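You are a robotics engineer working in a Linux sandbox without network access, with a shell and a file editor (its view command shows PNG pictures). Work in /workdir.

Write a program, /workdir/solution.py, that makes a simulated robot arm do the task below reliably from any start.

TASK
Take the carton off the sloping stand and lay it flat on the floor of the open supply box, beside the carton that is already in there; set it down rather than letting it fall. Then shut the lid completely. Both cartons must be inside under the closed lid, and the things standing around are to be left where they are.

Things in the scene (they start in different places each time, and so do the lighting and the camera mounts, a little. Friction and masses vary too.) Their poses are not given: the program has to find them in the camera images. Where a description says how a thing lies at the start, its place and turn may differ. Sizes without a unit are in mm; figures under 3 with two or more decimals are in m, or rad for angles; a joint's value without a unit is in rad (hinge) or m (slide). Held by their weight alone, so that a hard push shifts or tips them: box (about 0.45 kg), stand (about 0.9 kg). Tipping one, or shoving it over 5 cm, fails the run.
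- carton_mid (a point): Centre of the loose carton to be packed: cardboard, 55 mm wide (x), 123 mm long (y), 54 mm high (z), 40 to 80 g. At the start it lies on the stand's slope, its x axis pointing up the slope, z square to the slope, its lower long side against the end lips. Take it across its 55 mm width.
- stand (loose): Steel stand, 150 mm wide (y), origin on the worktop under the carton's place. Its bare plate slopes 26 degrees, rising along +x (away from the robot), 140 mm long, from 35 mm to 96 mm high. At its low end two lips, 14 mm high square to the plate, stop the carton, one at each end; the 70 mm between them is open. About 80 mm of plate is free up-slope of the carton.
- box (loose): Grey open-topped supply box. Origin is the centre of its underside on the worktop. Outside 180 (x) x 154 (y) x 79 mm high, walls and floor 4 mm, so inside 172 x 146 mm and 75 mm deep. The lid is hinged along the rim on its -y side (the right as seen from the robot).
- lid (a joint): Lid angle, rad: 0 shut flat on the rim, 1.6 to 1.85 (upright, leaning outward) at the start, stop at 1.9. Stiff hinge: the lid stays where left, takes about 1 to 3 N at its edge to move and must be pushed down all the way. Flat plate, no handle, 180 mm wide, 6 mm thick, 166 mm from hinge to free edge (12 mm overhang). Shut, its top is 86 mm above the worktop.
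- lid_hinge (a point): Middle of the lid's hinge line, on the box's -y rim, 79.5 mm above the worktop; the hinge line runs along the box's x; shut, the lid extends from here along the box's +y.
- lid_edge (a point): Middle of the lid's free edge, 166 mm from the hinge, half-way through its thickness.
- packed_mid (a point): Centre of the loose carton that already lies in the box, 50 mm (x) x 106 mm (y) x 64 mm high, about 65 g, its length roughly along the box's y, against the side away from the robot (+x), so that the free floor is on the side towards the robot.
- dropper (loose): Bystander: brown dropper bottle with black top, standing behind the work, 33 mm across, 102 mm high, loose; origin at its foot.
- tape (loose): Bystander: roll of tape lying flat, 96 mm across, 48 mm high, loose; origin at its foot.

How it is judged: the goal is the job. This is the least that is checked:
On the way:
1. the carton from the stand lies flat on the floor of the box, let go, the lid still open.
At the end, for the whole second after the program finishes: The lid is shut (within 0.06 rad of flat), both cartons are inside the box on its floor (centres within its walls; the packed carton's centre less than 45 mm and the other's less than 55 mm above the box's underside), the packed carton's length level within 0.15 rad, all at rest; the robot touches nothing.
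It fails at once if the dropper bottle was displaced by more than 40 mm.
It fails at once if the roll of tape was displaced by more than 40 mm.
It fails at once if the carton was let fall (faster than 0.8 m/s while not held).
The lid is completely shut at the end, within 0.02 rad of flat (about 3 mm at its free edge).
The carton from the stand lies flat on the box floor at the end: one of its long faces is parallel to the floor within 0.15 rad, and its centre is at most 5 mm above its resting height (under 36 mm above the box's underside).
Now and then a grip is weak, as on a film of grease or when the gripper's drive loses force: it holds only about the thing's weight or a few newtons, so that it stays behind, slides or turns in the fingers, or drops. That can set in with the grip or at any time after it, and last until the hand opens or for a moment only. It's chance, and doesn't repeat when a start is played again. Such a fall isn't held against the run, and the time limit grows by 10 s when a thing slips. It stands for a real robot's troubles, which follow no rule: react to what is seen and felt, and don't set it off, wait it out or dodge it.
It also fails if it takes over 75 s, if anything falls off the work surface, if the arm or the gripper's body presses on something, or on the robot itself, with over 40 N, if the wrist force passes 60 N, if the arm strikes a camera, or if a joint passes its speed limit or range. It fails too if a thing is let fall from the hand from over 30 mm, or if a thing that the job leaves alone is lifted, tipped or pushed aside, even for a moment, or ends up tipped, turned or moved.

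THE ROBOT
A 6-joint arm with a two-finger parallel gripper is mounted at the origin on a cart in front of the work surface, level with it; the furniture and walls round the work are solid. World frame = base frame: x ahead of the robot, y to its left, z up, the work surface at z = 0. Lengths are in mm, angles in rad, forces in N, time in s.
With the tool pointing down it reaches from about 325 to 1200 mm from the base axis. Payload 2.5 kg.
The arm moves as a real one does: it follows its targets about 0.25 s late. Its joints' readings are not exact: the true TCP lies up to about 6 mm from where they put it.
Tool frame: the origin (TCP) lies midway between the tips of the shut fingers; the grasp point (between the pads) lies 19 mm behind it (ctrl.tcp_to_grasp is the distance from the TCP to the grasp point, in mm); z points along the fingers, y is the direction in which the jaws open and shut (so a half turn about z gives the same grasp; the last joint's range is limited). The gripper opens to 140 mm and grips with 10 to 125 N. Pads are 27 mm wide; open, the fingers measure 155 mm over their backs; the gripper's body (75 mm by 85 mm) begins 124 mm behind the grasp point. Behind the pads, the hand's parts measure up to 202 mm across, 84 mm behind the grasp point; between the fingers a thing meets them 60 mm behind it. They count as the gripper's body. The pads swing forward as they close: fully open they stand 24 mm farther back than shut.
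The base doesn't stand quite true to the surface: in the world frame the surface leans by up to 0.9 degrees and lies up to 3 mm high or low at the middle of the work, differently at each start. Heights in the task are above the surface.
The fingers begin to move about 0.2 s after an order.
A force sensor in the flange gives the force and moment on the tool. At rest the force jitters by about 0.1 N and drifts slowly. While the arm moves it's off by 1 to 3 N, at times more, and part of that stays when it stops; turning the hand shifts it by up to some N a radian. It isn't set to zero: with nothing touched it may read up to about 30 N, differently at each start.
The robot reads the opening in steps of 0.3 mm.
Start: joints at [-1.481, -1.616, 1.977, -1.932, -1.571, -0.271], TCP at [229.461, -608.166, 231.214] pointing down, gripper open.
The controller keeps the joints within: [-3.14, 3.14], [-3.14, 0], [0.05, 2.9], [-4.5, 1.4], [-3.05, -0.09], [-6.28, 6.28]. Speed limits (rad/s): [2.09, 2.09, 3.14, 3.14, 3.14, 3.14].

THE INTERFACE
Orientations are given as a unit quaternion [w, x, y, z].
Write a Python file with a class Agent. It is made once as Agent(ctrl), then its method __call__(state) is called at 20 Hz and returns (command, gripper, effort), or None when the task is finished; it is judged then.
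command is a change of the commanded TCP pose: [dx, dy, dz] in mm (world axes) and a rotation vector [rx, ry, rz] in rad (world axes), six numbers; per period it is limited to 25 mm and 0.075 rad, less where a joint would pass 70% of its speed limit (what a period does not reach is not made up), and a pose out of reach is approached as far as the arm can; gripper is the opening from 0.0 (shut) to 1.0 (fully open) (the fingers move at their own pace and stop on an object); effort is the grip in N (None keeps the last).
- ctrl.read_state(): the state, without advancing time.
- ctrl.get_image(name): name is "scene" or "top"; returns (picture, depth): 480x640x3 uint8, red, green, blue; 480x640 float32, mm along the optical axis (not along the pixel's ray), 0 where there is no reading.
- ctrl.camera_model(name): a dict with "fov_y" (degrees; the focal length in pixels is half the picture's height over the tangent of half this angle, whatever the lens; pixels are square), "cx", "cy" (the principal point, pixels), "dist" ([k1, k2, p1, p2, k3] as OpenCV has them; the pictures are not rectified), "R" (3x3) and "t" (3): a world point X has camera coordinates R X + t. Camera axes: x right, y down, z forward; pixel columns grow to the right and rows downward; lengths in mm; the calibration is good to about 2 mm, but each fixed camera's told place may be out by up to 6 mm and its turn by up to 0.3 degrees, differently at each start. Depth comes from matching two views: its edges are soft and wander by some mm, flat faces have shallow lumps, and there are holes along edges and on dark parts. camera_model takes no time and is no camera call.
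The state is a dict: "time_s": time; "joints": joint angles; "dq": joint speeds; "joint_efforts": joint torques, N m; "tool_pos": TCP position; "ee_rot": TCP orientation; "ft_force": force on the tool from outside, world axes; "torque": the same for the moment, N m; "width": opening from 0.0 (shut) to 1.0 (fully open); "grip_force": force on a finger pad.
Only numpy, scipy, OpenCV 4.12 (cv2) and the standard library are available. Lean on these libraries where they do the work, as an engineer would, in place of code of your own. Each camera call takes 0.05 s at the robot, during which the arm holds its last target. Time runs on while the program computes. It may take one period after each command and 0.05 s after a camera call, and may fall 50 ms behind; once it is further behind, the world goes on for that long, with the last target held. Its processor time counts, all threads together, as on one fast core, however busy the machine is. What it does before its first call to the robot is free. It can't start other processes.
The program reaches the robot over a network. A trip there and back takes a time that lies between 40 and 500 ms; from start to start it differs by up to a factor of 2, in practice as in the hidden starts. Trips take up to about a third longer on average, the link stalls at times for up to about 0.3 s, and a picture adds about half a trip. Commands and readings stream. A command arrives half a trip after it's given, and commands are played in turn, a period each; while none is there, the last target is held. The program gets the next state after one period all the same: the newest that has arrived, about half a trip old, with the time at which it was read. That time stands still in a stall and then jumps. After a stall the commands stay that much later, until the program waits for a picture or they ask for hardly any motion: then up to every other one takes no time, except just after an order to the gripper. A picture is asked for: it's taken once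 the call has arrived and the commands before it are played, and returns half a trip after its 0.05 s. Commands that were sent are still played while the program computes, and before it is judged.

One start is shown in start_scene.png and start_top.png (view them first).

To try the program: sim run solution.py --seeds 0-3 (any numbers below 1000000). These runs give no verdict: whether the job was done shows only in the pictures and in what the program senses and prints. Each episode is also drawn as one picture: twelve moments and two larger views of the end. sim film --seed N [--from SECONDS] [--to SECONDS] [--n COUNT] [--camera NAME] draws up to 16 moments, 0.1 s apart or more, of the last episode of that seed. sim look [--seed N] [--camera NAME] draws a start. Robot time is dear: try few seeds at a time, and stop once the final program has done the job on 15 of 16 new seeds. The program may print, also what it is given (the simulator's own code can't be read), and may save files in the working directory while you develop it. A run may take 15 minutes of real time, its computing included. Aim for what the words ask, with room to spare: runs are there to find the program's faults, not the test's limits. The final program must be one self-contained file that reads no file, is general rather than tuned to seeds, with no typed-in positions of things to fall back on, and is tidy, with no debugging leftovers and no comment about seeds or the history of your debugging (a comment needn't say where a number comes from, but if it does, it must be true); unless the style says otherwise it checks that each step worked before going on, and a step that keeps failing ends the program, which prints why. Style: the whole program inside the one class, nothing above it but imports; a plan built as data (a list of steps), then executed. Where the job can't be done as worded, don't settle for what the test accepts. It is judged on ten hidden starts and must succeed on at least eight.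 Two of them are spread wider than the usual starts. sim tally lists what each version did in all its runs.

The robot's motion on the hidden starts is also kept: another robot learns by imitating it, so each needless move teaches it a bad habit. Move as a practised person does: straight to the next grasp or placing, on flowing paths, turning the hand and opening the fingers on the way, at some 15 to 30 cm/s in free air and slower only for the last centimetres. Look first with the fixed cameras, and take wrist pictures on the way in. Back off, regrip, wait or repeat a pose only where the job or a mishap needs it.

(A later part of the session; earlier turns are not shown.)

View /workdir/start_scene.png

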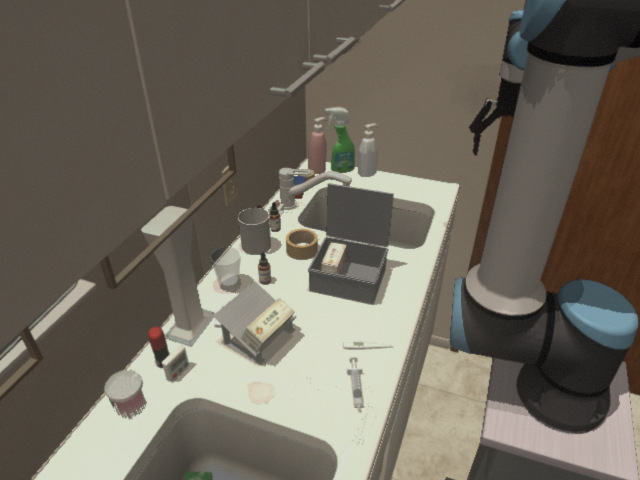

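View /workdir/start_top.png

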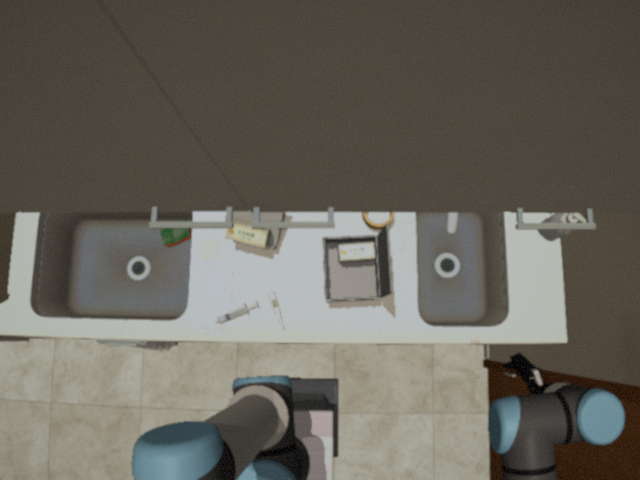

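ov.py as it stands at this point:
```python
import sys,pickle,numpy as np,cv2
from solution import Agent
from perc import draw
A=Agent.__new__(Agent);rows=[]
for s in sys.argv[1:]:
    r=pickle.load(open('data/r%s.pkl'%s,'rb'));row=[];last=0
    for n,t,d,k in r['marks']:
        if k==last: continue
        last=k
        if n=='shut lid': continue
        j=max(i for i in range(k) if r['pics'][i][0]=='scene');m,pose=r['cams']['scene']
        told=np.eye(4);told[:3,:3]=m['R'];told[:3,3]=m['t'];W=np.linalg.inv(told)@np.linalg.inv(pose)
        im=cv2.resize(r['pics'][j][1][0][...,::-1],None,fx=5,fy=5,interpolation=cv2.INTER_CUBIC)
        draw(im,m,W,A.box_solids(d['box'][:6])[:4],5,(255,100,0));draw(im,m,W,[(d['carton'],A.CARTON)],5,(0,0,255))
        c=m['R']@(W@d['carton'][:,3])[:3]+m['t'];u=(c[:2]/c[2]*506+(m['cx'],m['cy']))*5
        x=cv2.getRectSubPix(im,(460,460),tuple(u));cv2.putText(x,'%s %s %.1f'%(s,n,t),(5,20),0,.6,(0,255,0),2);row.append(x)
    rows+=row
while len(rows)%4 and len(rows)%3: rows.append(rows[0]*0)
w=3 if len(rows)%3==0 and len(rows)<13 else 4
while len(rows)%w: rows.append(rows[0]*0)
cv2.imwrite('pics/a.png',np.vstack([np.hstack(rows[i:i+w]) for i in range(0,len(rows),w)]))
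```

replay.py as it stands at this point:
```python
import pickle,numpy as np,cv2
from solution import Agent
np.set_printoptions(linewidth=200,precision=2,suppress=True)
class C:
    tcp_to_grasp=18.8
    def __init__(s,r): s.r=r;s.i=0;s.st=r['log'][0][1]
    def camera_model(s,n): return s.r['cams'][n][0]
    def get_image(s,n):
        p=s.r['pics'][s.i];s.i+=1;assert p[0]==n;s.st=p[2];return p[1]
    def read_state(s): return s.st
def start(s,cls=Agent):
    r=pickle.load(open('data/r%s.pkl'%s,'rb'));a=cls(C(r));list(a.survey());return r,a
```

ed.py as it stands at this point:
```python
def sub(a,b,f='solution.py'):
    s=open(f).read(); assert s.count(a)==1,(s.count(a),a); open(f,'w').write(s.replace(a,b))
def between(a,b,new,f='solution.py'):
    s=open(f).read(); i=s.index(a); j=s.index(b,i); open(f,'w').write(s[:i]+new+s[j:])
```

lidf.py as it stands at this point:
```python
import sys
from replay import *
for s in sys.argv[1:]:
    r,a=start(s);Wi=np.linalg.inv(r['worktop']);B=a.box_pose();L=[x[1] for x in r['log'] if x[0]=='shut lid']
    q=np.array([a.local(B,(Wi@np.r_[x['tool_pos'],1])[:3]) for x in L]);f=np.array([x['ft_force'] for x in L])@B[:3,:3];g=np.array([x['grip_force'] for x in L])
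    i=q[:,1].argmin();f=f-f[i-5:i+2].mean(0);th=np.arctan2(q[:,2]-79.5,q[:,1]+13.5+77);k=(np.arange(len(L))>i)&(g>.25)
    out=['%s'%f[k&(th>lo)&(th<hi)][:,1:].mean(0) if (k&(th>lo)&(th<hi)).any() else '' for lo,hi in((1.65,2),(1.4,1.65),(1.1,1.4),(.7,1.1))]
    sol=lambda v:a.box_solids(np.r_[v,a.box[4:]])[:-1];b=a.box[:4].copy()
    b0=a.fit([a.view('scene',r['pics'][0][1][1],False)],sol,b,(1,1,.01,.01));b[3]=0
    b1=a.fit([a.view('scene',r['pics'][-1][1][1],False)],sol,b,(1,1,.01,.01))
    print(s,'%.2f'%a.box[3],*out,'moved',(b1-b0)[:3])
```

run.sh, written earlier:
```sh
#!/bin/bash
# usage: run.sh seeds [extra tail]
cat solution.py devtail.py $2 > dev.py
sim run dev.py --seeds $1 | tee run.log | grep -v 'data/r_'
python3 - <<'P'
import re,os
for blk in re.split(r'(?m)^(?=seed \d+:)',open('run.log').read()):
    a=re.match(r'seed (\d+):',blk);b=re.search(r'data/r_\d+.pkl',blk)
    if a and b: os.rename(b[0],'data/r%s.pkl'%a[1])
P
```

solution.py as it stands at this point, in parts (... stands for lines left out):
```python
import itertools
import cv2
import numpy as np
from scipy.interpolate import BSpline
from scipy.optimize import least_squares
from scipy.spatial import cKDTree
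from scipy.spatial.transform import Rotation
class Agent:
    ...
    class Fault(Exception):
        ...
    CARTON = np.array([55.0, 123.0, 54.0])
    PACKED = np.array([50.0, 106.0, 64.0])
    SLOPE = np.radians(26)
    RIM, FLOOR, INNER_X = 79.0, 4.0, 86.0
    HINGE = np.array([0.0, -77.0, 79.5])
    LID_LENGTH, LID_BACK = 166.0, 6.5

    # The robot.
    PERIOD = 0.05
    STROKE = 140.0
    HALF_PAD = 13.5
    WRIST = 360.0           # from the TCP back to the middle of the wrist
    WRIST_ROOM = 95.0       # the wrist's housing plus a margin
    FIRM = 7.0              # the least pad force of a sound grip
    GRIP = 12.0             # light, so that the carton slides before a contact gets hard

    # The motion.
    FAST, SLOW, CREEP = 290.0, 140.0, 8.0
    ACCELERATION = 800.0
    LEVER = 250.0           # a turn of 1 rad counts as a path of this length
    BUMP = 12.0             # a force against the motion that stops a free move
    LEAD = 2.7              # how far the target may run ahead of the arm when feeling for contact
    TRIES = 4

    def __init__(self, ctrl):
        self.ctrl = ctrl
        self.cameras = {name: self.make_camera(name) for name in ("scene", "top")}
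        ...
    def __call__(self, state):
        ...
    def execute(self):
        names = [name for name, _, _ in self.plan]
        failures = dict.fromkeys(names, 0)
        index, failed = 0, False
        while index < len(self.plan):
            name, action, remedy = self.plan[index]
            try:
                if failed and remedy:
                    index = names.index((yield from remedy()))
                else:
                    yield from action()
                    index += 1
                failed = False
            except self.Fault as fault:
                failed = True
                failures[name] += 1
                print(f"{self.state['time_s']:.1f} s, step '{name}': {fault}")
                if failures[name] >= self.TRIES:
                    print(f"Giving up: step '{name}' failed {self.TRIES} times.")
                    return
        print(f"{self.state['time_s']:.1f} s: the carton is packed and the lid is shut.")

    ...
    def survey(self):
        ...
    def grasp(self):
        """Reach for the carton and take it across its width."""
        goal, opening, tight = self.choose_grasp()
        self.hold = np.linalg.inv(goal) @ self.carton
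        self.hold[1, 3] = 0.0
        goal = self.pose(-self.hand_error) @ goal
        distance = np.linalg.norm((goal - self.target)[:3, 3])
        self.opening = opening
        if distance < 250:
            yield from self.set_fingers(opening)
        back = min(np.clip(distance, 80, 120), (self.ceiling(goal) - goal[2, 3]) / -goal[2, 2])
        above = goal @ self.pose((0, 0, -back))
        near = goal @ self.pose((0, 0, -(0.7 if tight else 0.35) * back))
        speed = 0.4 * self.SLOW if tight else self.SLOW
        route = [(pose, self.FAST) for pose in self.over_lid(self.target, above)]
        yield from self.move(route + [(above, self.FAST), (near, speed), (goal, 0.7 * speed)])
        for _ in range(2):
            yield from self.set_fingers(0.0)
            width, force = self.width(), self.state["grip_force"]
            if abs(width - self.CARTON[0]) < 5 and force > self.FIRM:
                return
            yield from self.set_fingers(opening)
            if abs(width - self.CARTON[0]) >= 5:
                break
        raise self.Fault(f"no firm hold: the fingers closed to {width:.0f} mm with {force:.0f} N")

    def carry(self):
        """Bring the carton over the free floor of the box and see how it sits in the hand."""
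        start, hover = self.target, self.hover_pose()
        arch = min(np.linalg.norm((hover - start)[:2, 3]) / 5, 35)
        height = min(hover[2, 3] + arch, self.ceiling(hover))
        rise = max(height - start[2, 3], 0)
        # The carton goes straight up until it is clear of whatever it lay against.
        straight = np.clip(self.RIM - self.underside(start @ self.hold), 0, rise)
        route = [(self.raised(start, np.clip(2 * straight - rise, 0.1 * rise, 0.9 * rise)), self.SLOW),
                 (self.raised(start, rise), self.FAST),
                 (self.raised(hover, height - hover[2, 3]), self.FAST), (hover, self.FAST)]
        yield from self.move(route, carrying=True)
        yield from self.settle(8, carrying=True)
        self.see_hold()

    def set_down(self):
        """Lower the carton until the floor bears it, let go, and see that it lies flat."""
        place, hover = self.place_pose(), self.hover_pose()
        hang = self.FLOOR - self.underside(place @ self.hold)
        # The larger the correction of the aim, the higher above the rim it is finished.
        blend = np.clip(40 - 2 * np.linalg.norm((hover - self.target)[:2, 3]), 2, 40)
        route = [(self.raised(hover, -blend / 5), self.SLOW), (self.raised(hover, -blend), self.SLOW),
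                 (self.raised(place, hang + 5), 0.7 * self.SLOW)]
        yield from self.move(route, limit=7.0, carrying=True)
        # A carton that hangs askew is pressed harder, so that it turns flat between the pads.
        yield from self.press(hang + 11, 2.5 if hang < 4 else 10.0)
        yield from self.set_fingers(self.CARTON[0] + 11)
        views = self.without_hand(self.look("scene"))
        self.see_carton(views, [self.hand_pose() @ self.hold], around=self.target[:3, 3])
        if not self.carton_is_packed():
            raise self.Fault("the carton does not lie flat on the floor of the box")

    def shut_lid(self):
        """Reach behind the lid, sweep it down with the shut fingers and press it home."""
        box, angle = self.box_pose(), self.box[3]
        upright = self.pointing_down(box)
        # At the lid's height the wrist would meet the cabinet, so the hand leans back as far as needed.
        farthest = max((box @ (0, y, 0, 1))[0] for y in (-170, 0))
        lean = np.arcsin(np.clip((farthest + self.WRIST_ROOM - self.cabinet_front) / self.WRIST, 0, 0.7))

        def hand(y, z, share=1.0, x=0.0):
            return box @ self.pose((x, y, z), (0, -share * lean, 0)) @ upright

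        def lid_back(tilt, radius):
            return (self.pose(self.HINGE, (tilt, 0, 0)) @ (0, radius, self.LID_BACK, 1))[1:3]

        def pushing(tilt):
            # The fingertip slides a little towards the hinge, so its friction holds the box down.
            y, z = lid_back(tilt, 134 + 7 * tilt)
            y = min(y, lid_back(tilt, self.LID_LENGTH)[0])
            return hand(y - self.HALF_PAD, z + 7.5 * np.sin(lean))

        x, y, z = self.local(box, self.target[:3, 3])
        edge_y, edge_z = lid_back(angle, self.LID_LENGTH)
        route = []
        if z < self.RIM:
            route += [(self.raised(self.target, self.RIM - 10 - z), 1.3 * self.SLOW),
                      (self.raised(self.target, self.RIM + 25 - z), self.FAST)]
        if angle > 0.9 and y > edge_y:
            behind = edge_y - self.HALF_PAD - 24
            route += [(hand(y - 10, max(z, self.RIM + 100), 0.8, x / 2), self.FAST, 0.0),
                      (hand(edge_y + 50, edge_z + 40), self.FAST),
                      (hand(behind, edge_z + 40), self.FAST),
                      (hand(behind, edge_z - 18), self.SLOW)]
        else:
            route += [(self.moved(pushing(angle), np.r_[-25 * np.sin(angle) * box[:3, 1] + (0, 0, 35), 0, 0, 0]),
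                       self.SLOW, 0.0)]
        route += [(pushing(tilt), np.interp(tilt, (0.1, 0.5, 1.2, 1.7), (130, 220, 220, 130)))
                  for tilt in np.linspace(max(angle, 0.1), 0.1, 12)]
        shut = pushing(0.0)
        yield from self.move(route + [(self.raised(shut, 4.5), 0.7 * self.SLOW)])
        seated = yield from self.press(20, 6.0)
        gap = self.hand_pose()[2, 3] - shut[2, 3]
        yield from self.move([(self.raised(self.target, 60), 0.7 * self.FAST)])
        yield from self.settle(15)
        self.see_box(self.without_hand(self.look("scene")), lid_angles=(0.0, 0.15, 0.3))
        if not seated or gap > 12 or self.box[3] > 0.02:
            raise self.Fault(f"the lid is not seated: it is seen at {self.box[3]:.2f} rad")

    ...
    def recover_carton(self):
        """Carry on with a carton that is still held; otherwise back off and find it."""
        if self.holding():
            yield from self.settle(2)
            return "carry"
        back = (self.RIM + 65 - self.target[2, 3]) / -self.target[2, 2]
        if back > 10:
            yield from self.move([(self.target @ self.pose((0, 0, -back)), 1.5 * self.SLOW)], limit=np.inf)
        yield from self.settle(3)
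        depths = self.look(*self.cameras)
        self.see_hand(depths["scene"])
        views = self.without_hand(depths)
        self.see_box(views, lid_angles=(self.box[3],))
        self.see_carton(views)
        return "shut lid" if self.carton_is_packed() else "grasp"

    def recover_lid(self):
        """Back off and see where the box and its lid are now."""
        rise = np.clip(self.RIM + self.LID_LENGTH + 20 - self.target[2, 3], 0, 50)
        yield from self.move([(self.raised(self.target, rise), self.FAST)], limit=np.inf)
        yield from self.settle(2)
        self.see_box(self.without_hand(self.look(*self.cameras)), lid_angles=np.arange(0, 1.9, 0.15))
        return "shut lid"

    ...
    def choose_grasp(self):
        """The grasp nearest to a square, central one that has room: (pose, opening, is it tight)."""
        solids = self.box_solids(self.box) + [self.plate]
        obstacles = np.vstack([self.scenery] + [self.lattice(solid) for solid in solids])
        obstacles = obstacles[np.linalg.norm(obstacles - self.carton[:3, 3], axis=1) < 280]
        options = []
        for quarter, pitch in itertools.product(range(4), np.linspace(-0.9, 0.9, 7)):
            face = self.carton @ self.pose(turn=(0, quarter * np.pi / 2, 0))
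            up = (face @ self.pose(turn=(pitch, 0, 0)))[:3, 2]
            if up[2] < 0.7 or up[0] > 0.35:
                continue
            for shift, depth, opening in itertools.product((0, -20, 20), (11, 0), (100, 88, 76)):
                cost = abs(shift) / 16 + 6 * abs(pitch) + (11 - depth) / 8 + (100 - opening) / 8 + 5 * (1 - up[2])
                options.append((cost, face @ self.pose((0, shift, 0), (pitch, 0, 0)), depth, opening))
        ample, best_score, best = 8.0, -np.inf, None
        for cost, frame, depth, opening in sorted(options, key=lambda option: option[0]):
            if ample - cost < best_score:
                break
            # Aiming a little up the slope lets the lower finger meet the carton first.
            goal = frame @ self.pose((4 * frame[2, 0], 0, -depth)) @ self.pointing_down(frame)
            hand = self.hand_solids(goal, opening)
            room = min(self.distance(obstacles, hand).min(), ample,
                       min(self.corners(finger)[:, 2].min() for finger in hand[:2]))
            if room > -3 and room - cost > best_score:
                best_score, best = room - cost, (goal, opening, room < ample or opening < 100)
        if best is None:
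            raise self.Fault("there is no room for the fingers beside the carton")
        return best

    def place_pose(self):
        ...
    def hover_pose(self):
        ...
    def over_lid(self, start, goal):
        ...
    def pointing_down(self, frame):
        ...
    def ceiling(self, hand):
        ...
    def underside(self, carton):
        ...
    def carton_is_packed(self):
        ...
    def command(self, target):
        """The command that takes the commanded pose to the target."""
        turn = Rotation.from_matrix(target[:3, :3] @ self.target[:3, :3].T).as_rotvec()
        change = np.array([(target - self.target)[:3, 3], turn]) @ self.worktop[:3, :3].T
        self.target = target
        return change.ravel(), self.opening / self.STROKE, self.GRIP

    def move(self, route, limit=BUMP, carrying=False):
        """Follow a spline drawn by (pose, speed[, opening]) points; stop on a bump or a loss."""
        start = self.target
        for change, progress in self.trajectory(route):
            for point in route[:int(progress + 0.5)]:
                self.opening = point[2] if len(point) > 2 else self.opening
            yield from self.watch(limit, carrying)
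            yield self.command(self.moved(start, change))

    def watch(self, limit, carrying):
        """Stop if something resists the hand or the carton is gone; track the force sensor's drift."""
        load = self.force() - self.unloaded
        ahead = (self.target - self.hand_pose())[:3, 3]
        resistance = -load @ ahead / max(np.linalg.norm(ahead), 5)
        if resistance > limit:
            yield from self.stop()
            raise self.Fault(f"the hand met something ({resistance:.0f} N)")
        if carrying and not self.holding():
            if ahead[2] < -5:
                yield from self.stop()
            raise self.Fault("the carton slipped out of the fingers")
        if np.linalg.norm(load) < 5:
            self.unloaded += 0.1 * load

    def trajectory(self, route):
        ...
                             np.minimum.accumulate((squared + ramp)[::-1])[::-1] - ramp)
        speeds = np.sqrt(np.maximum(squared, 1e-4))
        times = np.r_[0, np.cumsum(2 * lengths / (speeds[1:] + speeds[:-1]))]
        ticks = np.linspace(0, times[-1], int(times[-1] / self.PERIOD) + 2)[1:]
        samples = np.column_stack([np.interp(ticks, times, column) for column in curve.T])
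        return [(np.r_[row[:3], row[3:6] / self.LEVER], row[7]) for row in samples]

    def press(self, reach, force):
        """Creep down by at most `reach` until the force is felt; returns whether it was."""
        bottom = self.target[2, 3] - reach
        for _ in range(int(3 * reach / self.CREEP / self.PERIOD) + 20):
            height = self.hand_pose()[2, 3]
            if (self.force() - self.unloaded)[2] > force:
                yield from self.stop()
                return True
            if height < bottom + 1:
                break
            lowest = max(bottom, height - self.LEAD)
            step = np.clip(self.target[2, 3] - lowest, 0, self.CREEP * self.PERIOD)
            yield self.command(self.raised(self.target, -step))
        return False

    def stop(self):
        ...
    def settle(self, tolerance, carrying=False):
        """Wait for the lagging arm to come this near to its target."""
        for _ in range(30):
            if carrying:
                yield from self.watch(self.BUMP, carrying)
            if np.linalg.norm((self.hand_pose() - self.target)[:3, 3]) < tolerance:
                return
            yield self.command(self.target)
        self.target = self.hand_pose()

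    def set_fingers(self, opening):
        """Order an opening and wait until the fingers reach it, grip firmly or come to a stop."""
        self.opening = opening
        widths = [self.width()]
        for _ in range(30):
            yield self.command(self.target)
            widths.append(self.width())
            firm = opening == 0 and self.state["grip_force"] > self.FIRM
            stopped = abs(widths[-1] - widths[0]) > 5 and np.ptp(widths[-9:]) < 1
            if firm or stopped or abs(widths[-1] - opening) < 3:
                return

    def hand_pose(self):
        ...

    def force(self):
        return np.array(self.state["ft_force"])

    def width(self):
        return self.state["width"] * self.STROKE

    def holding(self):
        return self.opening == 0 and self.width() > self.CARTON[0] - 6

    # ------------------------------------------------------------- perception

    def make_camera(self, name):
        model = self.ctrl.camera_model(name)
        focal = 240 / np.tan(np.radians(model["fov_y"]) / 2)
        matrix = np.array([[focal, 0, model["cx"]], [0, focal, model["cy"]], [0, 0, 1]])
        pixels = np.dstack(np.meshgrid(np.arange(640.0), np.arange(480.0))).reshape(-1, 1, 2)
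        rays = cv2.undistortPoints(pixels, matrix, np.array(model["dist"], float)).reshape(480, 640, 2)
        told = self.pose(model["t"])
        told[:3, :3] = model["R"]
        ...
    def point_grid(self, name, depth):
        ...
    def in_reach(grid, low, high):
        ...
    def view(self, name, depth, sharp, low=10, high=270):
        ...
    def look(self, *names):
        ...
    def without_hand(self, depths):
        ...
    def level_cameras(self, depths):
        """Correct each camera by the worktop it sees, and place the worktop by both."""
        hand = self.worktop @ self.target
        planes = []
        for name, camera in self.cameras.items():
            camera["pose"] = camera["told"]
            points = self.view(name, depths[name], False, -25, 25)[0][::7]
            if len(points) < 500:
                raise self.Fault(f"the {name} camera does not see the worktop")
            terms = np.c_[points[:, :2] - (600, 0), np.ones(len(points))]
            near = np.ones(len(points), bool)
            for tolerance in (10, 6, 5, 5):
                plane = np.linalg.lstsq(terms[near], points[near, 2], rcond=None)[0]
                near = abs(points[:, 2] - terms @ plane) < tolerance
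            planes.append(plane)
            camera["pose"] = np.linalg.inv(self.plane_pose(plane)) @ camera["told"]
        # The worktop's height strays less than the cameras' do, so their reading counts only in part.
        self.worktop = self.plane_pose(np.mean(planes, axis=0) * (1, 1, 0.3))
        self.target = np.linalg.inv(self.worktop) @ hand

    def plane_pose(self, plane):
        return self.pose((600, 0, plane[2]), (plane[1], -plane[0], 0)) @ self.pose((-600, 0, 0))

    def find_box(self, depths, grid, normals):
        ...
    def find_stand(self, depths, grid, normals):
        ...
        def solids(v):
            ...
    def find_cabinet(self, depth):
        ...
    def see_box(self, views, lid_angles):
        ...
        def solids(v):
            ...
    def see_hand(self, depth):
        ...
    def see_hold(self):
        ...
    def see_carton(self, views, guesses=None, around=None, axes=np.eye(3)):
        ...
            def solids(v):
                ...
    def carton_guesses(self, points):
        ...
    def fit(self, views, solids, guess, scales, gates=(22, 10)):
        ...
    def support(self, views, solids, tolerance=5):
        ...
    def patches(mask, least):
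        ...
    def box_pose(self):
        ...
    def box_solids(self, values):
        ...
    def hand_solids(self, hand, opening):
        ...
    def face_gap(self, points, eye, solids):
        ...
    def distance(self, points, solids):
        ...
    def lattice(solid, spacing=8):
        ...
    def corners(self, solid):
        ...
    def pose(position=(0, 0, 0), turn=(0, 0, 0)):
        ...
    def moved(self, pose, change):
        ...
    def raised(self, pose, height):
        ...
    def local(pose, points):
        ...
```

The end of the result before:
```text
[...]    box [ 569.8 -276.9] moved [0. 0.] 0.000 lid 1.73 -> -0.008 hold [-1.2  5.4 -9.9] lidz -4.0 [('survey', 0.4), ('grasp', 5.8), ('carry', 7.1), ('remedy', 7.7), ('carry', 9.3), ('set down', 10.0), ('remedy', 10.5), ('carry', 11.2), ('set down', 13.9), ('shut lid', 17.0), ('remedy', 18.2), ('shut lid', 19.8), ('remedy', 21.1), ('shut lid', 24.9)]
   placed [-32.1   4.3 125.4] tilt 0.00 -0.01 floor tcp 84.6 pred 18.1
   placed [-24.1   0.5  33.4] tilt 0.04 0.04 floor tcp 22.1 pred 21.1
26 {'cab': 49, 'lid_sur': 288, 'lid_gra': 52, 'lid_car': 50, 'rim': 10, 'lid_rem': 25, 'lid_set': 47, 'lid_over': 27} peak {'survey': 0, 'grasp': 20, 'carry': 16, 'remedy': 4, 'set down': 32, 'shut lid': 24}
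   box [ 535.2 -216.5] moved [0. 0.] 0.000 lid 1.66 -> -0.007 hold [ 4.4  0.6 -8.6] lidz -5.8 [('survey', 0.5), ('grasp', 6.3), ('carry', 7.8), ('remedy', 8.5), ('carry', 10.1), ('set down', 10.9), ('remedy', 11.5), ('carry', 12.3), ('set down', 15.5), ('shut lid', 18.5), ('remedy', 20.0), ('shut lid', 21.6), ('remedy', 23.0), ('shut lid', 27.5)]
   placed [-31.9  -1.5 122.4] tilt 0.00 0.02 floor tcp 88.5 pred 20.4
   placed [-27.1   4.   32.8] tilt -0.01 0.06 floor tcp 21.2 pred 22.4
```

```bash
cd /workdir; python3 ov.py 25 26; python3 - <<'E'
from replay import *
for s in (17,19,20,21,22,23,25,26):
    r,a=start(s);o=[]
    for n,(im,D),st in r['pics'][2:]:
        if n=='scene': a.state=st;a.see_hand(D);o.append(a.hand_error@a.hand_pose()[:3,1])
    print(s,[round(d['hold'][1,3],1) for n,t,d,k in r['marks'] if n=='carry'],np.array(o))
E
```

View /workdir/pics/a.png

```text
17 [np.float64(-5.4)] [-7.67 -5.23 -5.21 -5.85]
19 [np.float64(-8.7)] [-4.84 -7.11 -2.86 -4.2 ]
20 [np.float64(2.1)] [-1.06 -0.97 -0.89 -0.28]
21 [np.float64(-5.8)] [-1.9  -2.47 -3.31 -4.4 ]
22 [np.float64(-1.0)] [-1.79 -2.21  4.65  3.14]
23 [np.float64(-3.5)] [ 0.8  -0.37  0.79  0.9 ]
25 [np.float64(0.0), np.float64(6.1), np.float64(5.4)] [2.15 2.75 2.91 9.   6.04 3.83 2.03]
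26 [np.float64(0.0), np.float64(1.4), np.float64(0.6)] [-0.16  0.66  0.55  4.78  1.41  2.86  1.26]
```

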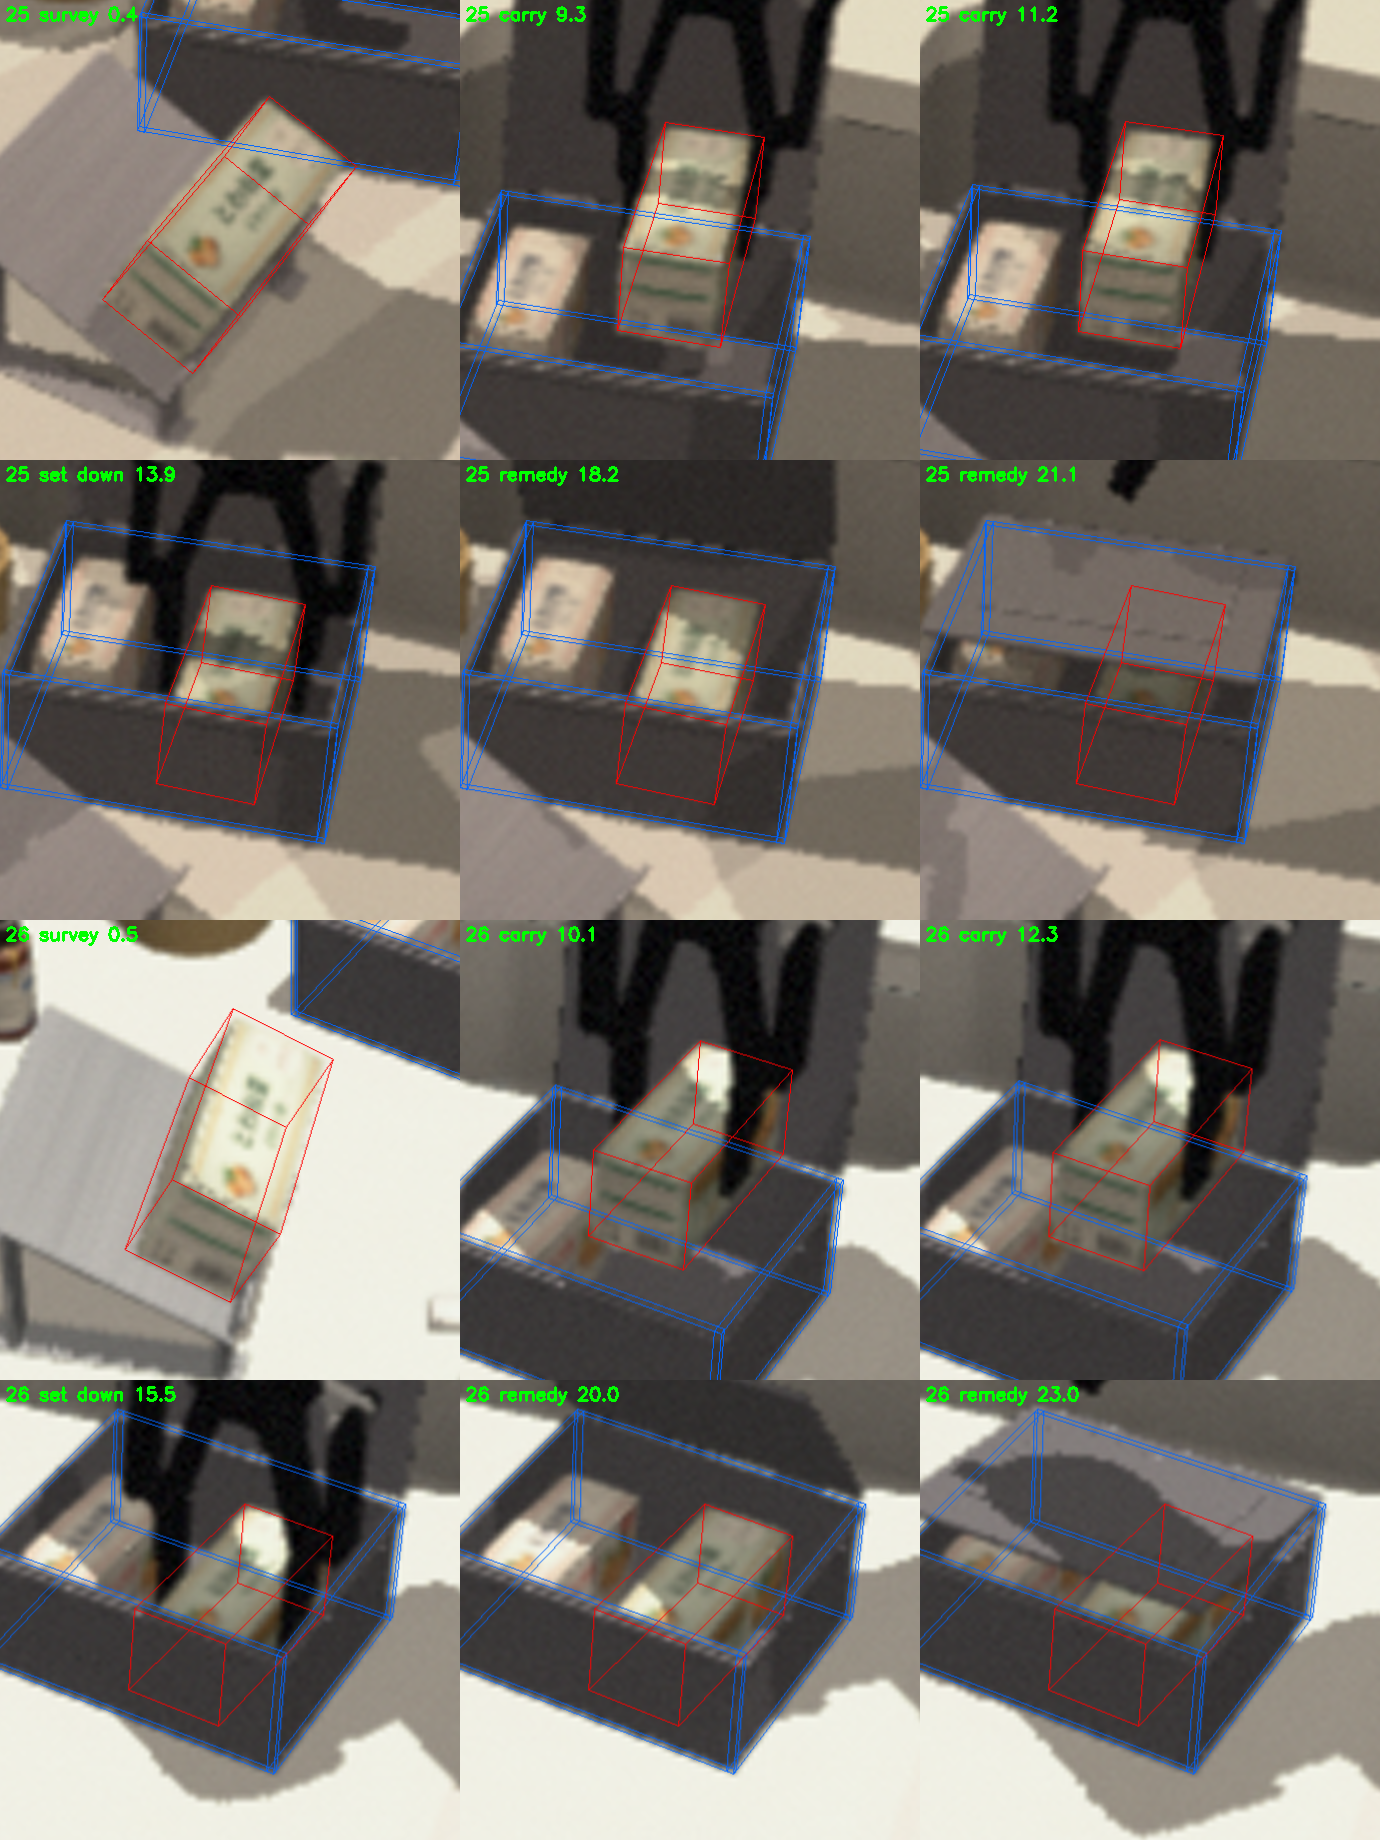

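```bash
cd /workdir; python3 - <<'E'
from ed import *
between("    def press(","    def stop(",'''    def press(self, reach, force, carrying=False):
        """Creep down by at most `reach` until the force is felt; returns whether it was."""
        top, bottom = self.target[2, 3], self.target[2, 3] - reach
        for _ in range(int(3 * reach / self.CREEP / self.PERIOD) + 20):
            height = self.hand_pose()[2, 3]
            if height > top + 6:
                # The lagging arm is still too high for the contact that is sought.
                yield from self.watch(carrying)
            elif (self.force() - self.unloaded)[2] > force:
                yield from self.stop()
                return True
            elif height < bottom + 1:
                break
            lowest = max(bottom, height - self.LEAD)
            step = np.clip(self.target[2, 3] - lowest, 0, self.CREEP * self.PERIOD)
            yield self.command(self.raised(self.target, -step))
        return False

''')
sub("def move(self, route, limit=BUMP, carrying=False):","def move(self, route, carrying=False):")
sub("self.watch(limit, carrying)","self.watch(carrying)")
sub("def watch(self, limit, carrying):","def watch(self, carrying):")
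sub("if resistance > limit:","if resistance > self.BUMP:")
sub("self.watch(self.BUMP, carrying)","self.watch(carrying)")
sub("BUMP = 12.0","BUMP = 10.0")
sub("self.move(route, limit=7.0, carrying=True)","self.move(route, carrying=True)")
sub("2.5 if hang < 4 else 10.0)","3.5 if hang < 4 else 10.0, carrying=True)")
sub("1.5 * self.SLOW)], limit=np.inf)","1.5 * self.SLOW)])")
sub("self.FAST)], limit=np.inf)","self.FAST)])")
sub("""            firm = opening == 0 and self.state["grip_force"] > self.FIRM
""","")
sub("if firm or stopped or abs","if self.gripping() or stopped or abs")
sub("""    def holding(self):
        return self.opening == 0 and self.width() > self.CARTON[0] - 6
""",'''    def holding(self):
        """Whether the carton keeps the closing fingers apart."""
        return self.opening == 0 and self.width() > self.CARTON[0] - 6

    def gripping(self):
        """Whether the carton is held squarely and firmly."""
        return self.holding() and self.width() < self.CARTON[0] + 4 and self.state["grip_force"] > self.FIRM
''')
between("        for _ in range(2):\n","    def carry(",'''        yield from self.set_fingers(0.0)
        if self.holding() and not self.gripping():
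            yield from self.set_fingers(self.width() + 12)
            yield from self.set_fingers(0.0)
        if not self.gripping():
            reason = f"no firm hold: the fingers closed to {self.width():.0f} mm"
            if self.holding():
                yield from self.set_fingers(opening)
            raise self.Fault(reason)

''')
sub("""            goal = frame @ self.pose((4 * frame[2, 0], 0, -depth))""","""            uphill = frame[2, 0] * (opening - self.CARTON[0]) / 6
            goal = frame @ self.pose((uphill, 0, -depth))""")
sub("""            route += [(self.moved(pushing(angle), np.r_[-25 * np.sin(angle) * box[:3, 1] + (0, 0, 35), 0, 0, 0]),
                       self.SLOW, 0.0)]
""","""            back_y, back_z = lid_back(angle, 140)
            route += [(hand(back_y - self.HALF_PAD - 25 * np.sin(angle), back_z + 35), self.SLOW, 0.0)]
""")
sub("    # The motion.\n","    WORK_X = 600.0          # the middle of the reach in front of the robot\n\n    # The motion.\n")
sub("FIRM = 7.0              # the least pad force of a sound grip\n    GRIP = 12.0             # light, so that the carton slides before a contact gets hard\n\n","FIRM = 7.0              # the least pad force of a sound grip\n    GRIP = 12.0             # light, so that the carton slides before a contact gets hard\n")
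sub("points[:, :2] - (600, 0)","points[:, :2] - (self.WORK_X, 0)")
sub("""        return self.pose((600, 0, plane[2]), (plane[1], -plane[0], 0)) @ self.pose((-600, 0, 0))""",'''        """The frame of a plane given as (slope along x, slope along y, height at WORK_X)."""
        return self.pose((self.WORK_X, 0, plane[2]), (plane[1], -plane[0], 0)) @ self.pose((-self.WORK_X, 0, 0))''')
sub("""        print(f"{self.state['time_s']:.1f} s: the carton is packed and the lid is shut.")""","""        print(f"{self.state['time_s']:.1f} s: the carton is packed and the lid is shut (seen at {self.box[3]:.3f} rad).")""")
sub("""            raise self.Fault(f"the lid is not seated: it is seen at {self.box[3]:.2f} rad")""","""            raise self.Fault(f"the lid is not seated (felt: {seated}, seen at {self.box[3]:.2f} rad)")""")
sub("""        return f"" """,'') if 0 else None
E
awk 'length>120' solution.py; sed -n '/def settle/,$p' solution.py; ./run.sh 27-28; python3 chk.py 27 28; python3 lidf.py 27 28; python3 - <<'E'
import pickle,numpy as np
r=pickle.load(open('data/r27.pkl','rb'));t=np.array([x[1]['time_s'] for x in r['log']]);p=np.array([x[1]['tool_pos'] for x in r['log']])
T=np.arange(0,t[-1],.2);P=np.c_[[np.interp(T,t,p[:,i]) for i in range(3)]].T;print((np.linalg.norm(np.diff(P,axis=0),axis=1)/.2).round().astype(int))
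E
```

```text
        print(f"{self.state['time_s']:.1f} s: the carton is packed and the lid is shut (seen at {self.box[3]:.3f} rad).")
    def settle(self, tolerance, carrying=False):
        """Wait for the lagging arm to come this near to its target."""
        for _ in range(30):
            if carrying:
                yield from self.watch(carrying)
            if np.linalg.norm((self.hand_pose() - self.target)[:3, 3]) < tolerance:
                return
            yield self.command(self.target)
        self.target = self.hand_pose()

    def set_fingers(self, opening):
        """Order an opening and wait until the fingers reach it, grip firmly or come to a stop."""
        self.opening = opening
        widths = [self.width()]
        for _ in range(30):
            yield self.command(self.target)
            widths.append(self.width())
            stopped = abs(widths[-1] - widths[0]) > 5 and np.ptp(widths[-9:]) < 1
            if self.gripping() or stopped or abs(widths[-1] - opening) < 3:
                return

    def hand_pose(self):
        hand = self.pose(self.state["tool_pos"])
        hand[:3, :3] = Rotation.from_quat(np.roll(self.state["ee_rot"], -1)).as_matrix()
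        return np.linalg.inv(self.worktop) @ hand

    def force(self):
        return np.array(self.state["ft_force"])

    def width(self):
        return self.state["width"] * self.STROKE

    def holding(self):
        """Whether the carton keeps the closing fingers apart."""
        return self.opening == 0 and self.width() > self.CARTON[0] - 6

    def gripping(self):
        """Whether the carton is held squarely and firmly."""
        return self.holding() and self.width() < self.CARTON[0] + 4 and self.state["grip_force"] > self.FIRM

    # ------------------------------------------------------------- perception

    def make_camera(self, name):
        model = self.ctrl.camera_model(name)
        focal = 240 / np.tan(np.radians(model["fov_y"]) / 2)
        matrix = np.array([[focal, 0, model["cx"]], [0, focal, model["cy"]], [0, 0, 1]])
        pixels = np.dstack(np.meshgrid(np.arange(640.0), np.arange(480.0))).reshape(-1, 1, 2)
        rays = cv2.undistortPoints(pixels, matrix, np.array(model["dist"], float)).reshape(480, 640, 2)
        told = self.pose(model["t"])
        told[:3, :3] = model["R"]
        told = np.linalg.inv(told)
        return {"rays": np.dstack([rays, np.ones((480, 640))]).astype(np.float32), "told": told, "pose": told}

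    def point_grid(self, name, depth):
        """A point for each pixel; one without a reading lies at the camera."""
        camera = self.cameras[name]
        return cv2.transform(camera["rays"] * depth[..., None], camera["pose"][:3])

    @staticmethod
    def in_reach(grid, low, high):
        """Which points lie in front of the robot, between two heights."""
        return cv2.inRange(grid, (300, -550, low), (900, 550, high)) > 0

    def view(self, name, depth, sharp, low=10, high=270):
        """The points above the worktop and the camera's place; `sharp` leaves out smeared edges."""
        grid = self.point_grid(name, depth)
        keep = self.in_reach(grid, low, high)
        if sharp:
            keep &= cv2.morphologyEx(depth, cv2.MORPH_GRADIENT, np.ones((3, 3), np.uint8)) < 35
        return grid[keep].astype(float), self.cameras[name]["pose"][:3, 3]

    def look(self, *names):
        """Fresh depth pictures by camera name; the state is brought up to their time."""
        depths = {name: self.ctrl.get_image(name)[1] for name in names}
        self.state = self.ctrl.read_state()
        return depths

    def without_hand(self, depths):
        """Sharp views of the pictures, with the hand's own points left out."""
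        hand = self.hand_solids(self.hand_pose(), self.width())
        views = [self.view(name, depth, sharp=True) for name, depth in depths.items()]
        return [(points[self.distance(points, hand) > 11], eye) for points, eye in views]

    def level_cameras(self, depths):
        """Correct each camera by the worktop it sees, and place the worktop by both."""
        hand = self.worktop @ self.target
        planes = []
        for name, camera in self.cameras.items():
            camera["pose"] = camera["told"]
            points = self.view(name, depths[name], False, -25, 25)[0][::7]
            if len(points) < 500:
                raise self.Fault(f"the {name} camera does not see the worktop")
            terms = np.c_[points[:, :2] - (self.WORK_X, 0), np.ones(len(points))]
            near = np.ones(len(points), bool)
            for tolerance in (10, 6, 5, 5):
                plane = np.linalg.lstsq(terms[near], points[near, 2], rcond=None)[0]
                near = abs(points[:, 2] - terms @ plane) < tolerance
            planes.append(plane)
            camera["pose"] = np.linalg.inv(self.plane_pose(plane)) @ camera["told"]
        # The worktop's height strays less than the cameras' do, so their reading counts only in part.
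        self.worktop = self.plane_pose(np.mean(planes, axis=0) * (1, 1, 0.3))
        self.target = np.linalg.inv(self.worktop) @ hand

    def plane_pose(self, plane):
        """The frame of a plane given as (slope along x, slope along y, height at WORK_X)."""
        return self.pose((self.WORK_X, 0, plane[2]), (plane[1], -plane[0], 0)) @ self.pose((-self.WORK_X, 0, 0))

    def find_box(self, depths, grid, normals):
        """Find the box by its upright lid, and bring both cameras to agree on its place."""
        scales = (1, 1, 0.01, 0.01, 1, 1)
        scene, top = (self.view(name, depths[name], sharp=False) for name in ("scene", "top"))
        for patch in self.patches(self.in_reach(grid, 110, 260) & (normals[..., 1] > 0.6), 300):
            points = grid[patch].astype(float)
            middle = points.mean(axis=0)
            normal = np.linalg.svd(points - middle, full_matrices=False)[2][2]
            normal *= np.sign(normal[1])
            lid = self.pose(middle, (0, 0, np.arctan2(-normal[0], normal[1])))
            if 130 < np.ptp(self.local(lid, points)[:, 0]) < 215 and middle[2] > 150:
                break
        else:
            raise self.Fault("the open lid is not seen")
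        angle = np.pi / 2 + np.arcsin(normal[2])
        x, y, _, _ = lid @ (0, -self.HINGE[1] - (middle[2] - self.HINGE[2]) / np.tan(angle), 0, 1)
        guess = (x, y, np.arctan2(lid[1, 0], lid[0, 0]), angle, self.INNER_X - 32, 0)
        by_scene = self.fit([scene], self.box_solids, guess, scales)
        by_top = self.fit([top], self.box_solids, by_scene, scales, gates=(25, 15, 10))
        if self.support([scene], self.box_solids(by_scene)[:4]) < 400:
            raise self.Fault("the box is not seen under its lid")
        # The cabinet can hide the box from the top camera.
        if (abs(by_top - by_scene)[:3] > (25, 25, 0.1)).any():
            by_top = by_scene
        apart = (by_top - by_scene)[:2]
        for name, share in (("scene", 0.5), ("top", -0.5)):
            self.cameras[name]["pose"] = self.pose((*share * apart, 0)) @ self.cameras[name]["pose"]
        self.box = (by_scene + by_top) / 2
        self.box[2:4] += 0.25 * (by_scene - by_top)[2:4]

    def find_stand(self, depths, grid, normals):
        """Find the stand by its slope, and the carton as what rises above the plate."""
        sloping = (abs(normals[..., 2] - np.cos(self.SLOPE)) < 0.07) & (normals[..., 0] < -0.15)
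        patches = self.patches(self.in_reach(grid, 40, 125) & sloping, 100)
        if not patches:
            raise self.Fault("the stand is not seen")
        normal = normals[patches[0]].mean(axis=0)
        yaw = np.arctan2(-normal[1], -normal[0])
        slope = self.pose(grid[patches[0]].mean(axis=0), (0, 0, yaw)) @ self.pose(turn=(0, -self.SLOPE, 0))
        views = [self.view(name, depth, sharp=True) for name, depth in depths.items()]
        points = views[0][0]
        near = self.local(slope, points)
        inside = (abs(near[:, 0] + 40) < 75) & (abs(near[:, 1]) < 95) & (near[:, 2] > -15)
        top = inside & (near[:, 2] > np.percentile(near[inside, 2], 97) - 10)
        x, y, z = np.median(points[top], axis=0) - slope[:3, 2] * self.CARTON[2] / 2

        def solids(v):
            carton = self.pose(v[:3], (0, 0, v[3])) @ self.pose(turn=(0, -self.SLOPE, 0))
            return [(carton, self.CARTON), (carton @ self.pose((v[4], v[5], -29)), (140, 150, 4))]

        (self.carton, _), self.plate = solids(self.fit(views, solids, (x, y, z, yaw, 38, 0), (1, 1, 1, 0.01, 1, 1)))
        if self.support(views, [(self.carton, self.CARTON)]) < 300:
            raise self.Fault("the carton is not seen on the stand")

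    def find_cabinet(self, depth):
        """How far forward and how low the wall cabinet hangs over the work."""
        points = self.view("scene", depth, True, 520, 800)[0]
        points = points[(points[:, 0] > 400) & (abs(points[:, 1]) < 450)]
        if len(points) < 200:
            self.cabinet_front = self.cabinet_bottom = np.inf
        else:
            self.cabinet_front, _, self.cabinet_bottom = np.percentile(points, 0.2, axis=0)

    def see_box(self, views, lid_angles):
        """Refit the box and its lid, from the likeliest of the given lid angles."""
        guesses = [np.r_[self.box[:3], angle] for angle in lid_angles]

        def solids(v):
            return self.box_solids(np.r_[v, self.box[4:]])[:-1]

        guess = max(guesses, key=lambda v: self.support(views, solids(v)[-1:], 12))
        seen = self.fit(views, solids, guess, (1, 1, 0.01, 0.01))
        self.box[3] = seen[3]
        # The unobstructed first look stands, unless the box has clearly moved since.
        if (abs(seen[:3] - self.box[:3]) > (6, 4, 0.04)).any():
            self.box[:3] = seen[:3]

    def see_hand(self, depth):
        """Measure how far the hand is seen, along its jaws, from where the joints put it."""
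        hand = self.hand_pose()
        points = self.local(hand, self.view("scene", depth, False, high=400)[0])
        linkage = points[(abs(points - (0, 0, -128)) < (28, 100, 38)).all(axis=1), 1]
        if len(linkage) > 200:
            self.hand_error = hand[:3, 1] * np.clip(np.percentile(linkage, (3, 97)).mean(), -9, 9)

    def see_hold(self):
        """Measure the carton in the hand: it may have slid, or turned between the pads."""
        views = self.without_hand(self.look("scene"))
        hand = self.hand_pose()
        pads = hand @ self.pose((0, 0, -self.ctrl.tcp_to_grasp))
        guesses = [pads @ self.pose((0, 0, slide), (0, turn, 0)) @ np.linalg.inv(pads) @ hand @ self.hold
                   for slide, turn in itertools.product((0, 20), (0, -0.5, 0.5, -1, 1))]
        self.see_carton(views, guesses, around=hand[:3, 3], axes=hand[:3, 1:2])
        hold = np.linalg.inv(hand) @ self.carton
        # A slight turn is the depth's error rather than the carton's.
        if abs(hold[2, 1]) < 0.13:
            hold[:3, :3] = np.round(hold[:3, :3])
        self.hold = hold

    def see_carton(self, views, guesses=None, around=None, axes=np.eye(3)):
        """Fit the carton to the points that nothing else explains, turning it about the given axes."""
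        loose = []
        for points, eye in views:
            if around is not None:
                points = points[np.linalg.norm(points - around, axis=1) < 115]
            points = points[self.distance(points, self.box_solids(self.box) + [self.plate]) > 7]
            loose.append((points[self.scenery_tree.query(points, distance_upper_bound=7)[0] > 7], eye))
        points = np.vstack([points for points, _ in loose])
        if len(points) < 100:
            raise self.Fault("the carton is not seen")
        if guesses is None:
            crowd = cKDTree(points).query_ball_point(points[::10], 60, return_length=True)
            points = points[np.linalg.norm(points - points[::10][crowd.argmax()], axis=1) < 95]
            guesses = self.carton_guesses(points)
        best = 0
        for guess in guesses:
            def solids(v):
                return [(self.moved(guess, np.r_[v[:3], axes @ v[3:]]), self.CARTON - (3, 0, 0))]

            scales = [1, 1, 1] + [0.02] * axes.shape[1]
            fitted = solids(self.fit(loose, solids, np.zeros(len(scales)), scales, gates=(30, 12)))
            support = self.support(loose, fitted)
            if support > best:
                best, self.carton = support, fitted[0][0]
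            if best > 0.9 * len(points):
                break
        if best < max(80, 0.5 * len(points)):
            raise self.Fault("the carton is not recognised")

    def carton_guesses(self, points):
        """Poses along the points' main directions, in several rolls."""
        middle = points.mean(axis=0)
        guesses = []
        for length in np.linalg.svd(points - middle, full_matrices=False)[2][:2]:
            across = np.cross(length, (0, 0, 1))
            across /= np.linalg.norm(across)
            frame = self.pose(middle - (0, 8, 18))
            frame[:3, :3] = np.column_stack([across, length, np.cross(across, length)])
            guesses += [frame @ self.pose(turn=(0, roll, 0)) for roll in (0, -0.5, 0.5)]
        return guesses

    def fit(self, views, solids, guess, scales, gates=(22, 10)):
        """The parameters with which solids(parameters) best matches the views."""
        values = np.array(guess, float)
        for gate in gates:
            near = []
            for points, eye in views:
                points = points[np.linalg.norm(points - solids(values)[0][0][:3, 3], axis=1) < 330]
                points = points[abs(self.face_gap(points, eye, solids(values))) < gate]
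                near.append((points[::len(points) // 900 + 1], eye))
            if sum(len(points) for points, _ in near) < 30:
                break
            values = least_squares(
                lambda v: np.concatenate([self.face_gap(points, eye, solids(v)) for points, eye in near]),
                values, x_scale=scales, loss="soft_l1", f_scale=2.5, max_nfev=12, ftol=1e-3).x
        return values

    def support(self, views, solids, tolerance=5):
        """How many points lie on the solids."""
        return sum(np.count_nonzero(abs(self.face_gap(points, eye, solids)) < tolerance) for points, eye in views)

    @staticmethod
    def patches(mask, least):
        """The mask's connected patches, largest first."""
        _, labels, stats, _ = cv2.connectedComponentsWithStats(mask.astype(np.uint8), connectivity=4)
        areas = stats[:, cv2.CC_STAT_AREA]
        return [labels == label for label in np.argsort(-areas) if label and areas[label] > least]

    # --------------------------------------------------------------- geometry

    def box_pose(self):
        return self.pose((*self.box[:2], 0), (0, 0, self.box[2]))

    def box_solids(self, values):
        """Four walls, the lid and the packed carton, from the box's place, turn, lid angle and contents."""
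        x, y, yaw, angle, packed_x, packed_y = values
        box = self.pose((x, y, 0), (0, 0, yaw))
        walls = [(box @ self.pose((0, side * 75, self.RIM / 2)), (180, 4, self.RIM)) for side in (1, -1)]
        walls += [(box @ self.pose((side * 88, 0, self.RIM / 2)), (4, 154, self.RIM)) for side in (1, -1)]
        lid = box @ self.pose(self.HINGE, (angle, 0, 0)) @ self.pose((0, self.LID_LENGTH / 2, self.LID_BACK - 3))
        packed = box @ self.pose((packed_x, packed_y, self.FLOOR + self.PACKED[2] / 2))
        return walls + [(lid, (180, self.LID_LENGTH, 6)), (packed, self.PACKED)]

    def hand_solids(self, hand, opening):
        """The two fingers, their linkage and the gripper's body."""
        solids = [(hand @ self.pose((0, side * (opening / 2 + 5.5), -39)), (27, 11, 72)) for side in (1, -1)]
        return solids + [(hand @ self.pose((0, 0, -130)), (38, max(opening + 64, 125), 110)),
                         (hand @ self.pose((0, 0, -220)), (85, 85, 155))]

    def face_gap(self, points, eye, solids):
        """Each point's signed distance from the nearest face that is turned to the camera."""
        best = np.full(len(points), 1e6)
        for pose, size in solids:
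            half, inside, seen_from = np.divide(size, 2), self.local(pose, points).T, self.local(pose, eye)
            beyond = np.maximum(abs(inside) - half[:, None], 0) ** 2
            for axis in np.flatnonzero(abs(seen_from) > half + 0.12 * np.linalg.norm(seen_from)):
                height = inside[axis] * np.sign(seen_from[axis]) - half[axis]
                gap = np.copysign(np.sqrt(height ** 2 + beyond[axis - 1] + beyond[axis - 2]), height)
                best = np.where(abs(gap) < abs(best), gap, best)
        return best

    def distance(self, points, solids):
        """Each point's distance from the nearest solid, negative inside it."""
        best = np.full(len(points), 1e6)
        for pose, size in solids:
            beyond = np.ascontiguousarray((abs(self.local(pose, points)) - np.divide(size, 2)).T)
            outside = np.linalg.norm(np.maximum(beyond, 0), axis=0)
            best = np.minimum(best, outside + np.minimum(beyond.max(axis=0), 0))
        return best

    @staticmethod
    def lattice(solid, spacing=8):
        """A lattice of points that fills a solid."""
        pose, size = solid
        axes = [np.linspace(-side / 2, side / 2, int(side / spacing) + 2) for side in size]
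        return np.stack(np.meshgrid(*axes), axis=-1).reshape(-1, 3) @ pose[:3, :3].T + pose[:3, 3]

    def corners(self, solid):
        return self.lattice(solid, np.inf)

    @staticmethod
    def pose(position=(0, 0, 0), turn=(0, 0, 0)):
        pose = np.eye(4)
        pose[:3, :3] = cv2.Rodrigues(np.array(turn, float))[0]
        pose[:3, 3] = position
        return pose

    def moved(self, pose, change):
        """The pose shifted by change[:3] and turned in place by change[3:], in worktop axes."""
        result = self.pose(pose[:3, 3] + change[:3], change[3:])
        result[:3, :3] = result[:3, :3] @ pose[:3, :3]
        return result

    def raised(self, pose, height):
        return self.pose((0, 0, height)) @ pose

    @staticmethod
    def local(pose, points):
        return (points - pose[:3, 3]) @ pose[:3, :3]
seed 27: ran (18.41 s, 0.22 s of it while the program computed)
  peaks (forces smoothed over 0.04 s; joint_speed as a share of its limit): {'wrist_N': 23.32, 'joint_speed': 0.31}
  printed:
    16.8 s: the carton is packed and the lid is shut (seen at -0.009 rad).
seed 28: ran (17.28 s, 0.23 s of it while the program computed)
  peaks (forces smoothed over 0.04 s; joint_speed as a share of its limit): {'wrist_N': 27.1, 'joint_speed': 0.45}
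  printed:
    15.8 s: the carton is packed and the lid is shut (seen at 0.003 rad).
seed 27 drawn, picture: /workdir/pics/film_48_27.png
seed 28 drawn, picture: /workdir/pics/film_48_28.png
2 run
27 {'cab': 44, 'lid_sur': 354, 'lid_gra': 51, 'lid_car': 66, 'rim': 23, 'lid_set': 42, 'lid_over': 25} peak {'survey': 1, 'grasp': 3, 'carry': 13, 'set down': 28, 'shut lid': 19}
   box [ 550.7 -138.4] moved [0. 0.] 0.000 lid 1.70 -> -0.009 hold [ -3.1  -6.1 -14.2] lidz -2.7 [('survey', 0.5), ('grasp', 5.3), ('carry', 7.8), ('set down', 10.5), ('shut lid', 16.8)]
   placed [-31.4   0.2  33.3] tilt 0.03 -0.03 floor tcp 19.6 pred 16.8
28 {'cab': 50, 'lid_sur': 297, 'lid_gra': 71, 'lid_car': 63, 'rim': 23, 'lid_set': 43, 'lid_over': 26} peak {'survey': 1, 'grasp': 3, 'carry': 16, 'set down': 31, 'shut lid': 22}
   box [ 521.7 -178.1] moved [0. 0.] 0.000 lid 1.68 -> 0.003 hold [ -0.5  -3.  -10.1] lidz -1.0 [('survey', 0.4), ('grasp', 5.0), ('carry', 7.4), ('set down', 9.9), ('shut lid', 15.8)]
   placed [-29.1   3.   33.1] tilt 0.12 0.06 floor tcp 23.3 pred 20.9
27 1.70 [-1.67  1.5 ] [-1.77  1.71] [-0.2   1.76] [0.65 2.29] moved [1.77 0.25 0.01]
28 1.68 [-1.28  0.79] [-1.87  1.75] [-0.82  1.42] [1.16 1.29] moved [ 3.19  0.11 -0.  ]
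[  0   0   0   0  13  80 196 261 279 283 283 283 283 283 282 282 282 282
 283 280 271 233 184 150 107  41   9   1  50 126 151 217 253 265 268 267
 227 118  28  15  11  74 115 116  92  33   8   5   7   5   0   3   1   2
  48 133 186 226 256 274 250 199 140  93 117 162 196 209 205 171  97  28
   7   5   7   6   6   6   5   4  12  93]
```

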